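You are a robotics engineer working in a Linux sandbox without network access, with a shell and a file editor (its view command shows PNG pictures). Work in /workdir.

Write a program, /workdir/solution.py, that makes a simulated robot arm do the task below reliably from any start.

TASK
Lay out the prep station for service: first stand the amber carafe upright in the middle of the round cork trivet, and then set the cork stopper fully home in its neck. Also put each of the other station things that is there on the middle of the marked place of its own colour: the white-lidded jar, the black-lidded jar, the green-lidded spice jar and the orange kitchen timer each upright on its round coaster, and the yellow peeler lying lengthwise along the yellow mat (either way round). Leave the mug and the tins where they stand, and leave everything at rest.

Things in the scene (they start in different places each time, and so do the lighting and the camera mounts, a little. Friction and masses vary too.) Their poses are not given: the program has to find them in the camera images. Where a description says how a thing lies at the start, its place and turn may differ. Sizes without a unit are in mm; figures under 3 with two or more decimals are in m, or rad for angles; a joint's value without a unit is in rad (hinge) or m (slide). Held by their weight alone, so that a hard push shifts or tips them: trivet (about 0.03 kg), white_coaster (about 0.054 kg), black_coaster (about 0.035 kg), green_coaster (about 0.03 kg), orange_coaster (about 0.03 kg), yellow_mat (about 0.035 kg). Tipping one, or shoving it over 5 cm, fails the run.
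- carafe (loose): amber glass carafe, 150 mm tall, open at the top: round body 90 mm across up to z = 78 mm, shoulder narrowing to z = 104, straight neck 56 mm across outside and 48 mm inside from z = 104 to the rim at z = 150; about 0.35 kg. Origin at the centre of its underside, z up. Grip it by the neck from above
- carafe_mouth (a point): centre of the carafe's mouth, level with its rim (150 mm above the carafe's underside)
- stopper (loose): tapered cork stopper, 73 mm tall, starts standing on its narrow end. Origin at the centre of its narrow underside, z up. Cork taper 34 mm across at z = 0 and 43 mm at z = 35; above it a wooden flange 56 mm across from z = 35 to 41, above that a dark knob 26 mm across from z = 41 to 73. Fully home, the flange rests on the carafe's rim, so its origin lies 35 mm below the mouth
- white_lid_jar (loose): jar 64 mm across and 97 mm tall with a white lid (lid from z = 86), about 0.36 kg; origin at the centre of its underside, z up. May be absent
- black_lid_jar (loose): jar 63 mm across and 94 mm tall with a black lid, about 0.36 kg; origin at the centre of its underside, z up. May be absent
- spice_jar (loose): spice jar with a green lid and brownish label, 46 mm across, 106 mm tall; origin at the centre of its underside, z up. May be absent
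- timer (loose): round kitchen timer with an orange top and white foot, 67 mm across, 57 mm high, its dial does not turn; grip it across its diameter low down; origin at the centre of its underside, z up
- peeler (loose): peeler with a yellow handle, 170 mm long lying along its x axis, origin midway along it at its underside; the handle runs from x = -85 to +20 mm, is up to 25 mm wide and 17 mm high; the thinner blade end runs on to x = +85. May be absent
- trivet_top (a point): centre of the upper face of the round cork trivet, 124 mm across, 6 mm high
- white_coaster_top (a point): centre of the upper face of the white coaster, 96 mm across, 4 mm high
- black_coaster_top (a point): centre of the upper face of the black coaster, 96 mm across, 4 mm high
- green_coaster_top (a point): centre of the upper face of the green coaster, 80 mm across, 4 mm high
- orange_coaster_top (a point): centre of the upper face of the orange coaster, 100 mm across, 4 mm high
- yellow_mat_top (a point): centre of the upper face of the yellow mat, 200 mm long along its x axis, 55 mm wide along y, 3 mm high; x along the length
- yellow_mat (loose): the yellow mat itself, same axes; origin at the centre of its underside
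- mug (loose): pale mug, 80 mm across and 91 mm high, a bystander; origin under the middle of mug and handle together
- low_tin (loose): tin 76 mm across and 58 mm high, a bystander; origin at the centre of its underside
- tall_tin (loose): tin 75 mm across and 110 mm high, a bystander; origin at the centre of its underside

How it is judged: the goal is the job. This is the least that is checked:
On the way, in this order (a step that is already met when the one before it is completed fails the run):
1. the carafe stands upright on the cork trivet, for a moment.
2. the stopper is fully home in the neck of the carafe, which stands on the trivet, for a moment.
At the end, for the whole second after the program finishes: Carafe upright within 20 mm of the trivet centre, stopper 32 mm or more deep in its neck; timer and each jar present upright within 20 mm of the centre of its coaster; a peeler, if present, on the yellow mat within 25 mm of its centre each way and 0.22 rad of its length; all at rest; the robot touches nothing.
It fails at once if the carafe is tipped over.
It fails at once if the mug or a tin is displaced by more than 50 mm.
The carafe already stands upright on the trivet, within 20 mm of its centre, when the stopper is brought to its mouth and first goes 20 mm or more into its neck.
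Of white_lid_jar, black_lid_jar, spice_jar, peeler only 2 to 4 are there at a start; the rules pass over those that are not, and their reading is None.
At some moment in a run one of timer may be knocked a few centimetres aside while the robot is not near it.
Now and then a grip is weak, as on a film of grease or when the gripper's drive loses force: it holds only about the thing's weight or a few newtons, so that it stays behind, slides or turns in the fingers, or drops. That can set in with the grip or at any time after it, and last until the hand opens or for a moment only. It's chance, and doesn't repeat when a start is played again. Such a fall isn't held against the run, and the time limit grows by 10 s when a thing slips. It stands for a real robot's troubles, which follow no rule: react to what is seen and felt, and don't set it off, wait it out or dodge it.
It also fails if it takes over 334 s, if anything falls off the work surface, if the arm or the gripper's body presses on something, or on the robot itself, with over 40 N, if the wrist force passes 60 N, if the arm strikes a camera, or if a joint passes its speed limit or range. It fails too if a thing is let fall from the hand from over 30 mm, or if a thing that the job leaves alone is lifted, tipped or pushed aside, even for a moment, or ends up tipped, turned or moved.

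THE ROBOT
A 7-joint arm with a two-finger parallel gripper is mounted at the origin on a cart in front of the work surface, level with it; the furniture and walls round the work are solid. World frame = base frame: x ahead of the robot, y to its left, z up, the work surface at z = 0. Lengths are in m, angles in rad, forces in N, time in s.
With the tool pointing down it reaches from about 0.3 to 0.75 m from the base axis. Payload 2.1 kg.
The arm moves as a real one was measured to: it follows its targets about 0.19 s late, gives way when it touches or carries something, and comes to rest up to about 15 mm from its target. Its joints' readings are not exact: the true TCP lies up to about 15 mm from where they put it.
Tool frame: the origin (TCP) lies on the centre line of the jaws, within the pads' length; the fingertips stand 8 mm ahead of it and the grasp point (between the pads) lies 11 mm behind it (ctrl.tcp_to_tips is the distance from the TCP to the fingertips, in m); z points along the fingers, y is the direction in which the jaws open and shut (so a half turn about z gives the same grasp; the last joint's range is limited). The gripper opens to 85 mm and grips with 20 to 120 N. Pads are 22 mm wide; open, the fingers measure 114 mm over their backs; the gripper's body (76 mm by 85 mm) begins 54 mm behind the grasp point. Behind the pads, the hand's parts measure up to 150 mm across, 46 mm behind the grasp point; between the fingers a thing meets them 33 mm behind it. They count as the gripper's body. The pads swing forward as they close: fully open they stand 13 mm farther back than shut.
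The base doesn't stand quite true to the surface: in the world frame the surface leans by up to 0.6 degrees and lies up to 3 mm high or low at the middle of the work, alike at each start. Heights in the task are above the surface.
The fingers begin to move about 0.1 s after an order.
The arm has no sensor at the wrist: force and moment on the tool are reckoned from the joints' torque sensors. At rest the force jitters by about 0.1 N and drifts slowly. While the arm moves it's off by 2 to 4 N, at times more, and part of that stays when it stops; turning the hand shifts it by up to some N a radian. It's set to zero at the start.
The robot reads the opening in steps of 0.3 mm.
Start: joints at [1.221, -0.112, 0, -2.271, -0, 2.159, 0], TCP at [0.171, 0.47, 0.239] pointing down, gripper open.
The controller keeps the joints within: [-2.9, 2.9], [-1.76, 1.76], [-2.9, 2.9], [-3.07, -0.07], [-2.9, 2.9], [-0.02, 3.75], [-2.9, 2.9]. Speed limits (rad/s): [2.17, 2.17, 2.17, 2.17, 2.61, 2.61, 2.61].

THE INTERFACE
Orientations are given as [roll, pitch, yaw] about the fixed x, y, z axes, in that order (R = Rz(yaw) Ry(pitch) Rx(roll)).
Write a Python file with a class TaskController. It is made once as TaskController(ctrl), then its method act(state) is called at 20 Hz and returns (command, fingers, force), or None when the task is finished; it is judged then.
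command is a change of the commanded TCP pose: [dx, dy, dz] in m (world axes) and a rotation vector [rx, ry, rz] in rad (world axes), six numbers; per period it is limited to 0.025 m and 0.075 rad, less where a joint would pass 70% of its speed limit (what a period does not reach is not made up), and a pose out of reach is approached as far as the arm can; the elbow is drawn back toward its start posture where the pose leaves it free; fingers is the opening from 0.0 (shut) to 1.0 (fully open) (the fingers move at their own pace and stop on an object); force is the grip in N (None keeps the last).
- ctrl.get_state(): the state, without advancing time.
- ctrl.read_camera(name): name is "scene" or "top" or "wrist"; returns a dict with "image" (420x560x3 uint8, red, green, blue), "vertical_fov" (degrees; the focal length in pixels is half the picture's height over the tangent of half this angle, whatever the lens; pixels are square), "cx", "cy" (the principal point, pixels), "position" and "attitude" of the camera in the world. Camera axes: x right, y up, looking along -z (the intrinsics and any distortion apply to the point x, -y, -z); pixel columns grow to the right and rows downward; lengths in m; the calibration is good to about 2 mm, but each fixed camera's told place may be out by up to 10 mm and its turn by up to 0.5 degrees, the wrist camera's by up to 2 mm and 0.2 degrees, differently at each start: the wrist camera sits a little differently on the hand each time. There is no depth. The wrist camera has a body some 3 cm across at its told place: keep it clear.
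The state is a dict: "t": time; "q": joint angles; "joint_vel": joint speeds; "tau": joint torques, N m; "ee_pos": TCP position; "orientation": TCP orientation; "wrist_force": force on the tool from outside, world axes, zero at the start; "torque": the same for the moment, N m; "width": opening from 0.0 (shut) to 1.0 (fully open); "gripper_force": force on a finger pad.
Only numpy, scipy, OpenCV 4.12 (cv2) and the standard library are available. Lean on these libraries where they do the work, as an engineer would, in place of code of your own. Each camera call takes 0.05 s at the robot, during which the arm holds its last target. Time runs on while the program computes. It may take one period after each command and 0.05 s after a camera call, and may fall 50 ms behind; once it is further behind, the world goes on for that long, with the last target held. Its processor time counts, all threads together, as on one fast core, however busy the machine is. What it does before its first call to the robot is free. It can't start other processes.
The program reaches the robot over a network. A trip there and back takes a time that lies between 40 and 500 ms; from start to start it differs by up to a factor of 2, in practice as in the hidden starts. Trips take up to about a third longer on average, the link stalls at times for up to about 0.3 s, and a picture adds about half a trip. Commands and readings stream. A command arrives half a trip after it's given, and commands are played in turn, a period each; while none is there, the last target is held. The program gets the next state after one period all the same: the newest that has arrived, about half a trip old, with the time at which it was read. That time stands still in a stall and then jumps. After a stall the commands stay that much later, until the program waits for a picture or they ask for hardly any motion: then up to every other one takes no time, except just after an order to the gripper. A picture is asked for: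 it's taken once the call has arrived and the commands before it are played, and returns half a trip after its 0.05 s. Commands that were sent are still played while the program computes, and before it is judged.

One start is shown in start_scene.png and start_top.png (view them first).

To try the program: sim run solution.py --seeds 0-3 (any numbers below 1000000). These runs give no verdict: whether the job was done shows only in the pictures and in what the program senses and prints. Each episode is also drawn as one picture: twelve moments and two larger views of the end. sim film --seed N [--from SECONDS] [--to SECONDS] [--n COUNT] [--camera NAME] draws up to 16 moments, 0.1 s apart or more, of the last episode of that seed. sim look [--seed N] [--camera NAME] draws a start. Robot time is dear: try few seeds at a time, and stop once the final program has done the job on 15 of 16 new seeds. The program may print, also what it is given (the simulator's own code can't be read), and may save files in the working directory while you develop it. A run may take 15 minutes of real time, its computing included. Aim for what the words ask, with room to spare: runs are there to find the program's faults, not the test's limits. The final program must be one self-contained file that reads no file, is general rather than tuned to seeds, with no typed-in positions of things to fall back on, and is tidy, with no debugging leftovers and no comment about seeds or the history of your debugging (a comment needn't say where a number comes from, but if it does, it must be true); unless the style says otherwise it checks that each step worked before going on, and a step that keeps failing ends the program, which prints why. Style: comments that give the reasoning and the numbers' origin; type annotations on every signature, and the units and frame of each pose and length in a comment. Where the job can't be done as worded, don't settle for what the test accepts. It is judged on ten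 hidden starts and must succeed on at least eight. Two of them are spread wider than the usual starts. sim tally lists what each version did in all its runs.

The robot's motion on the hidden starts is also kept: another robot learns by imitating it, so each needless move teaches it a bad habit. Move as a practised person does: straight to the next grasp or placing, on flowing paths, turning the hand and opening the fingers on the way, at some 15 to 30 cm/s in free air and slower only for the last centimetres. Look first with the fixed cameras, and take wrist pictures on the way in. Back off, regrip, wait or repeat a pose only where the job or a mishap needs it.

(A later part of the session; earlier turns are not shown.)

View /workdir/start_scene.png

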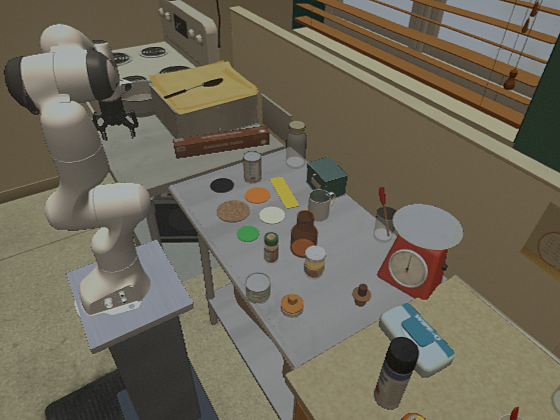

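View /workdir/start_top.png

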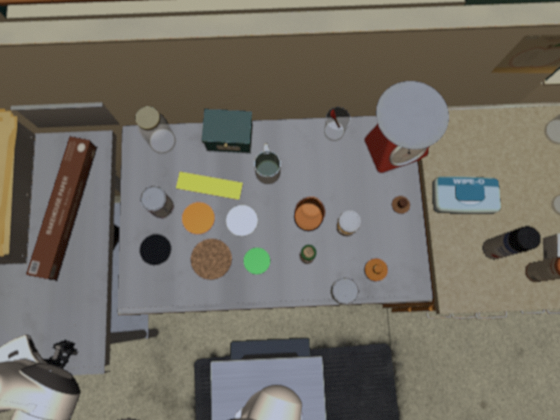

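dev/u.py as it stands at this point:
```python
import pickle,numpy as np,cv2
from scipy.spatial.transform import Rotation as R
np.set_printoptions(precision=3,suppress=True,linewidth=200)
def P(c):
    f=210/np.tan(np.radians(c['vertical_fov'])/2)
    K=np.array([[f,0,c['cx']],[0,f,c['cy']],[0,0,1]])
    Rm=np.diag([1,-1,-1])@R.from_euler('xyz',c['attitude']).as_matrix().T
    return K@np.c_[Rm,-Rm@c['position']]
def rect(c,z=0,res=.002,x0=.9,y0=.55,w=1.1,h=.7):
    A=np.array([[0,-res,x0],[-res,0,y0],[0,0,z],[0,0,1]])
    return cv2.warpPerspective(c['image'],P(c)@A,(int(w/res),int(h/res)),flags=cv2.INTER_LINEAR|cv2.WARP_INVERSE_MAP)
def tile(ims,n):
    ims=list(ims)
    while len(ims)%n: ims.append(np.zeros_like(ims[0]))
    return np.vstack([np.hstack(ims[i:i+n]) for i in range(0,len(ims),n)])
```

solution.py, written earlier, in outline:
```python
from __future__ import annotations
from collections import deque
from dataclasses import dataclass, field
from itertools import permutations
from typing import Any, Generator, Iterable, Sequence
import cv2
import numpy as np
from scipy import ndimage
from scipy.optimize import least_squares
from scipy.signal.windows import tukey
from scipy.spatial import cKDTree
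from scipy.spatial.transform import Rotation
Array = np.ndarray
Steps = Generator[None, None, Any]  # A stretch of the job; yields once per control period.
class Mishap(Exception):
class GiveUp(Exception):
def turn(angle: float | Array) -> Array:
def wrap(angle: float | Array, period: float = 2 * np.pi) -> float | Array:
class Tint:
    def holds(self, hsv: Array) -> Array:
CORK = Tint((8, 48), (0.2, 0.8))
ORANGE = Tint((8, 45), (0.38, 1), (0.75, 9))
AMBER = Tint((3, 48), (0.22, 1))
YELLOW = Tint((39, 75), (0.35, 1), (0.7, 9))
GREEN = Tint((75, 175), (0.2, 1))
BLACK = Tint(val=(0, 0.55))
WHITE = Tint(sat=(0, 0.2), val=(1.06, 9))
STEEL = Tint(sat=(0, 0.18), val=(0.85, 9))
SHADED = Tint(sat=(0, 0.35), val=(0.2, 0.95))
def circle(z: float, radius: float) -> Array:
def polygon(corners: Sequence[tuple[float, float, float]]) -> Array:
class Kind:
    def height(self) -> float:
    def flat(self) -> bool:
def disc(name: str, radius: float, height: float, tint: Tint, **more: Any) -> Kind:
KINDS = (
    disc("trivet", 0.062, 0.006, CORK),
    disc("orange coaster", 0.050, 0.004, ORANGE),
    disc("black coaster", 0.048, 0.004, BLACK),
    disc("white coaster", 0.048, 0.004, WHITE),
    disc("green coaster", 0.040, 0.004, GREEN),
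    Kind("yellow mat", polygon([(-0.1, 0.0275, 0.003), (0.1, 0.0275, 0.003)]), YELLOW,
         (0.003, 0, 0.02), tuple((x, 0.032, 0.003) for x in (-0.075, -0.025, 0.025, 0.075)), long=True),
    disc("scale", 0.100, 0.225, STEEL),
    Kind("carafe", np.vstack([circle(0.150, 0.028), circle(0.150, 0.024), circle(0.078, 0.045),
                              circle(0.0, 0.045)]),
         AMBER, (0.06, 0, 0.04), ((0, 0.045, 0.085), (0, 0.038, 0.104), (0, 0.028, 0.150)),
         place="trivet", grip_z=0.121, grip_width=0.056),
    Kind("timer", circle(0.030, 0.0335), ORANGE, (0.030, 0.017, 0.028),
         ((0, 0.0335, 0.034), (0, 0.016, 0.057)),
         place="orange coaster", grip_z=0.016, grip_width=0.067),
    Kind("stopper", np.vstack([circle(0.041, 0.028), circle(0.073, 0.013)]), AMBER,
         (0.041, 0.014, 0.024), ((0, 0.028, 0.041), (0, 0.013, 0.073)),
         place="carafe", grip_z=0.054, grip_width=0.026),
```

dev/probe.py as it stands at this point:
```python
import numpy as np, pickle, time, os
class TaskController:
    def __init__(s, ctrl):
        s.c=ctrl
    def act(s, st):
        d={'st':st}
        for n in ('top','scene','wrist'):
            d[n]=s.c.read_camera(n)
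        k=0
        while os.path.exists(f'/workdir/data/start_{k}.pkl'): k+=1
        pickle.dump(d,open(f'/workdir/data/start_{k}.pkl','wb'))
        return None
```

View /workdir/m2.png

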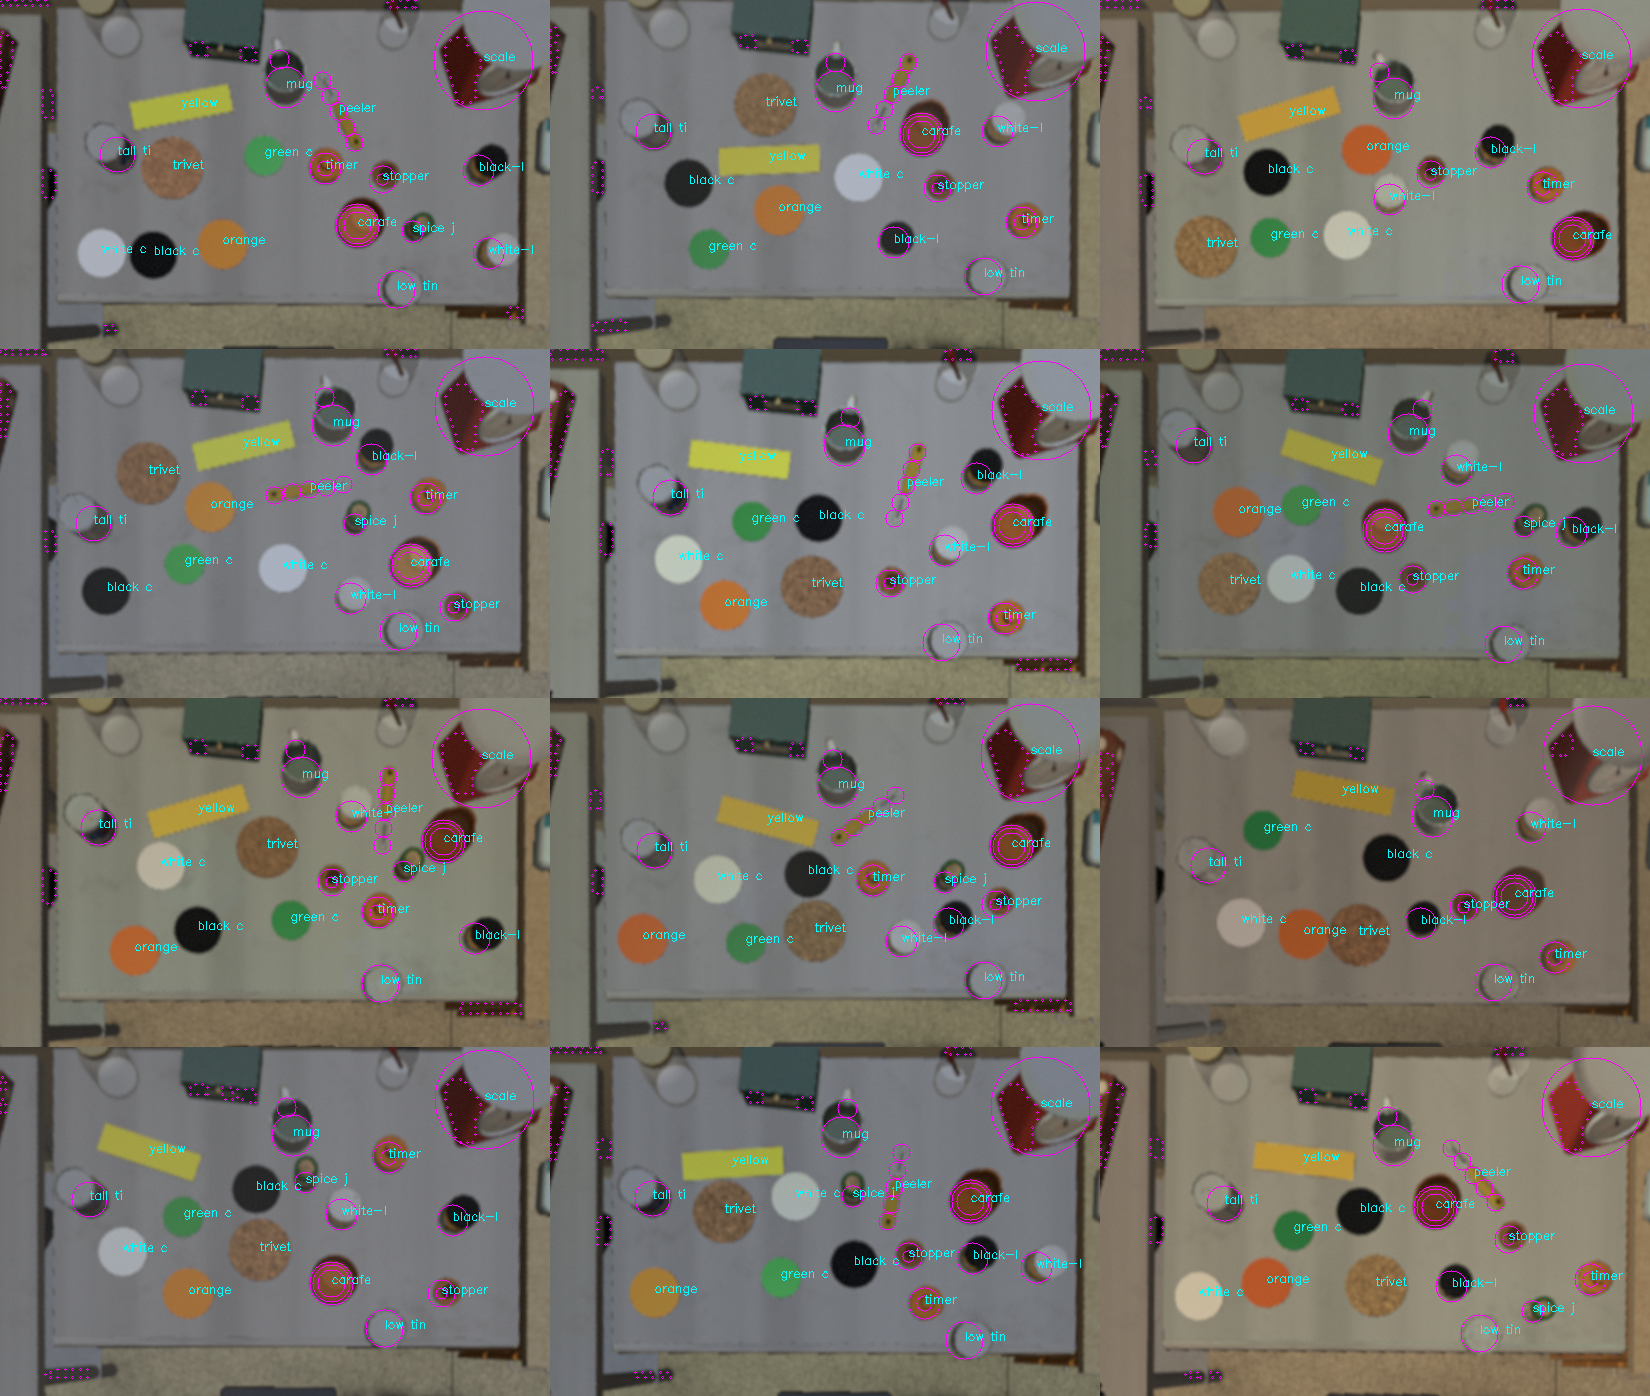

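```bash
cd /workdir; cat > dev/t4.py <<'E'
from u import *
import sys,time; sys.path.insert(0,'/workdir')
from solution import *
K={k.name:k for k in KINDS}
from dataclasses import replace
for k in range(24):
    d=pickle.load(open(f'data/start_{k}.pkl','rb'));v=View(d['top'],10);sv=View(d['scene'],14);s=Station(v,sv);v.open[:]=1
    o=[]
    for kind in (K['spice jar'],replace(K['spice jar'],outline=np.vstack([circle(.104,.023),circle(.106,.0135)]))):
        taken=[c for t in s.things.values() if t.name not in('scale','spice jar') for c in cylinders(t.kind,t.pose)]
        o.append(' '.join(f'{x.pose[:2]} t{x.support:.2f} c{v.tint_share(kind,x.pose):.2f} s{sv.fit(kind,x.pose+s.scene_shift,1e-4).support:.2f}' for x in v.search(kind,WORK_AREA,0,1e-4,taken)[:2]))
    print(k,' || '.join(o))
E
python3 dev/t4.py; sim run dev/dbg.py --seeds 3
```

```text
0 [0.85  0.146] t0.44 c0.80 s0.23 [0.78 0.05] t0.27 c0.88 s0.28 || 
1 [ 0.471 -0.113] t0.81 c0.81 s0.50 || [ 0.471 -0.113] t0.91 c0.80 s0.76
2 [ 0.352 -0.379] t0.83 c0.90 s0.75 || [ 0.353 -0.38 ] t0.91 c0.90 s0.88
3 [ 0.564 -0.395] t0.94 c0.84 s0.58 || [ 0.565 -0.397] t0.88 c0.88 s0.79
4  || 
5 [0.786 0.036] t0.34 c0.78 s0.34 || 
6 [ 0.436 -0.447] t0.61 c0.73 s0.83 || [ 0.437 -0.45 ] t0.79 c0.90 s0.91
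7  || 
8 [ 0.408 -0.455] t0.67 c0.66 s0.78 || [ 0.409 -0.461] t0.67 c0.92 s0.89
9  || 
10 [ 0.573 -0.221] t0.92 c0.81 s0.53 || [ 0.574 -0.221] t0.95 c0.79 s0.77
11 [ 0.416 -0.285] t0.95 c0.90 s0.58 || [ 0.416 -0.285] t0.98 c0.85 s0.79
12 [ 0.438 -0.275] t0.88 c0.85 s0.66 || [ 0.438 -0.276] t0.94 c0.84 s0.75
13  || 
14 [0.845 0.045] t0.41 c0.48 s0.28 [0.856 0.147] t0.38 c0.59 s0.34 || 
15 [ 0.55  -0.158] t0.89 c0.82 s0.50 || [ 0.551 -0.159] t0.95 c0.75 s0.74
16  || 
17 [ 0.545 -0.297] t0.95 c0.84 s0.55 || [ 0.546 -0.298] t0.96 c0.79 s0.78
18 [ 0.554 -0.257] t0.88 c0.80 s0.45 || [ 0.554 -0.258] t0.93 c0.75 s0.76
19 [ 0.532 -0.239] t0.92 c0.88 s0.58 || [ 0.532 -0.24 ] t0.95 c0.84 s0.79
20 [0.847 0.026] t0.33 c0.61 s0.36 || 
21 [ 0.63  -0.061] t0.83 c0.85 s0.59 || [ 0.631 -0.061] t0.91 c0.85 s0.75
22 [ 0.601 -0.054] t0.86 c0.85 s0.58 || [ 0.601 -0.054] t0.93 c0.83 s0.78
23 [ 0.37  -0.314] t0.98 c0.86 s0.56 || [ 0.37  -0.315] t0.98 c0.83 s0.79
seed 3: ran (64.8 s, 0.97 s of it while the program computed)
  peaks (forces smoothed over 0.04 s; joint_speed as a share of its limit): {'wrist_N': 16.67, 'joint_speed': 0.35}
  printed:
       0.0 s  to be placed: carafe, timer, stopper, black-lidded jar, spice jar, white-lidded jar, peeler
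       4.8 s  see carafe [ 0.8  1.1  4.7 -0. ] sup 0.73 vis 0.85 gap 0.152 off [0. 0. 0. 0.]
       6.3 s  gripped w 54.9 err [ 4.9 -1.8 -1.  -4. ] f 65.62804598361254
       8.4 s  held [ 1.1  0.7 -3.6  0. ] sup 0.47 vis 0.30
       8.4 s  see trivet [ 5.9  1.7  0.  -0. ] sup 1.00 vis 0.27 gap 0.120
      10.0 s  touch True err [-2.3 -2.6 -3.9  2.4]
      10.1 s  left [ 1.1 -0.2  2.  -0. ] sup 0.40 vis 0.31
      13.2 s  see stopper [-1.2 -2.1  0.9 -0. ] sup 0.85 vis 0.51 gap 0.023 off [0.9 1.2 4.2 0. ]
      14.9 s  gripped w 24.3 err [ 4.9  1.2  2.3 -7.5] f 58.764107739552855
      17.5 s  held [-1.2  1.   3.4 -0. ] sup 0.88 vis 0.20
      17.5 s  see carafe [   0.3   -5.7    0.3 -748.2] sup 0.57 vis 0.83 gap 0.552
      19.6 s  touch True err [ 1.1  1.5  6.3 -2.5]
      19.8 s  left [ 0.7  0.4 -2.3  0. ] sup 1.00 vis 0.19
      22.9 s  see spice jar [-2.6  5.  -0.6  0. ] sup 0.67 vis 0.56 gap 0.060 off [0.6 0.5 4.6 0. ]
      24.5 s  gripped w 43.8 err [ 0.7 -1.6 -1.  -1.3] f 61.7043951182859
      26.5 s  held [0. 0. 0. 0.] sup 0.00 vis 0.00
      26.5 s  see green coaster [ 0.2 -0.4  0.1 -0. ] sup 1.00 vis 0.81 gap 0.089
      28.4 s  touch True err [-1.4 -1.8 -3.9 -1.5]
      28.6 s  left [0. 0. 0. 0.] sup 0.00 vis 0.00
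      30.7 s  white-lidded jar: it is not where it was seen
      32.6 s  see white-lidded jar [-2.7  2.3 -0.2 -0. ] sup 0.67 vis 0.67 gap 0.072 off [-0.1  1.9  3.9  0. ]
      34.2 s  gripped w 61.5 err [ 0.3  0.5 -0.1  0.5] f 65.96775412559509
      37.5 s  held [0. 0. 0. 0.] sup 0.00 vis 0.00
      37.5 s  see white coaster [ 3.1 -3.6  0.2 -0. ] sup 1.00 vis 0.52 gap 0.045
      39.1 s  touch True err [ 3.3 -1.3  4.1  4.2]
      39.3 s  left [0. 0. 0. 0.] sup 0.00 vis 0.00
      42.1 s  peeler: it is not where it was seen
      44.0 s  see peeler [-3.6  3.7  0.6  7.6] sup 0.68 vis 0.89 gap 0.005 off [1.  0.9 3.3 0. ]
      45.2 s  gripped w 44.1 err [-3.6  2.   0.7 -2. ] f 14.95612883940339
      45.2 s  peeler: the jaws closed to 44 mm, not on it
      47.5 s  see peeler [-1.1  2.1 -0.1 18.3] sup 0.76 vis 0.84 gap 0.007 off [1.  0.9 3.5 0. ]
      49.3 s  gripped w 20.1 err [1.6 1.2 3.2 1.7] f 60.664491188990155
      51.5 s  held [ 0.7 -6.2  7.  -8.8] sup 0.79 vis 0.54
      51.5 s  unseen yellow mat []
      52.7 s  touch True err [ 2.  -0.6  6.5 -2.2]
      52.9 s  left [ 0.7  0.2  0.2 -3. ] sup 0.87 vis 0.48
      56.3 s  timer: it is not where it was seen
      58.2 s  timer: it is not where it was seen
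      60.1 s  timer: it is not where it was seen
      62.0 s  timer: it is not where it was seen
      62.9 s  giving up: the timer is still not in place after 4 tries
    saved run 0
seed 3 drawn, picture: /workdir/pics/film_26_3.png
1 run
```

```bash
cd /workdir; cat > dev/pics.py <<'E'
from u import *
import sys
log,pics,said=pickle.load(open(f'data/run_{sys.argv[1]}.pkl','rb'))
t0,t1=(float(a) for a in sys.argv[2:4]) if len(sys.argv)>3 else (0.5,999)
names=sys.argv[4].split(',') if len(sys.argv)>4 else ['wrist']
ims=[]
for i,p in enumerate(pics):
    if p['name'] in names and t0<=p['t']<=t1:
        im=p['image'].copy();cv2.putText(im,f"{i} {p['t']:.1f}",(5,20),0,.7,(0,0,255),2);ims.append(im)
n=3 if len(ims)<=9 else 4 if len(ims)<=16 else 5
m=tile(ims,n);f=min(1,2000/m.shape[1])
cv2.imwrite('m.png',cv2.resize(m,None,fx=f,fy=f,interpolation=cv2.INTER_AREA)[...,::-1])
E
python3 dev/pics.py 0
```

View /workdir/m.png

View /workdir/pics/film_26_3.png

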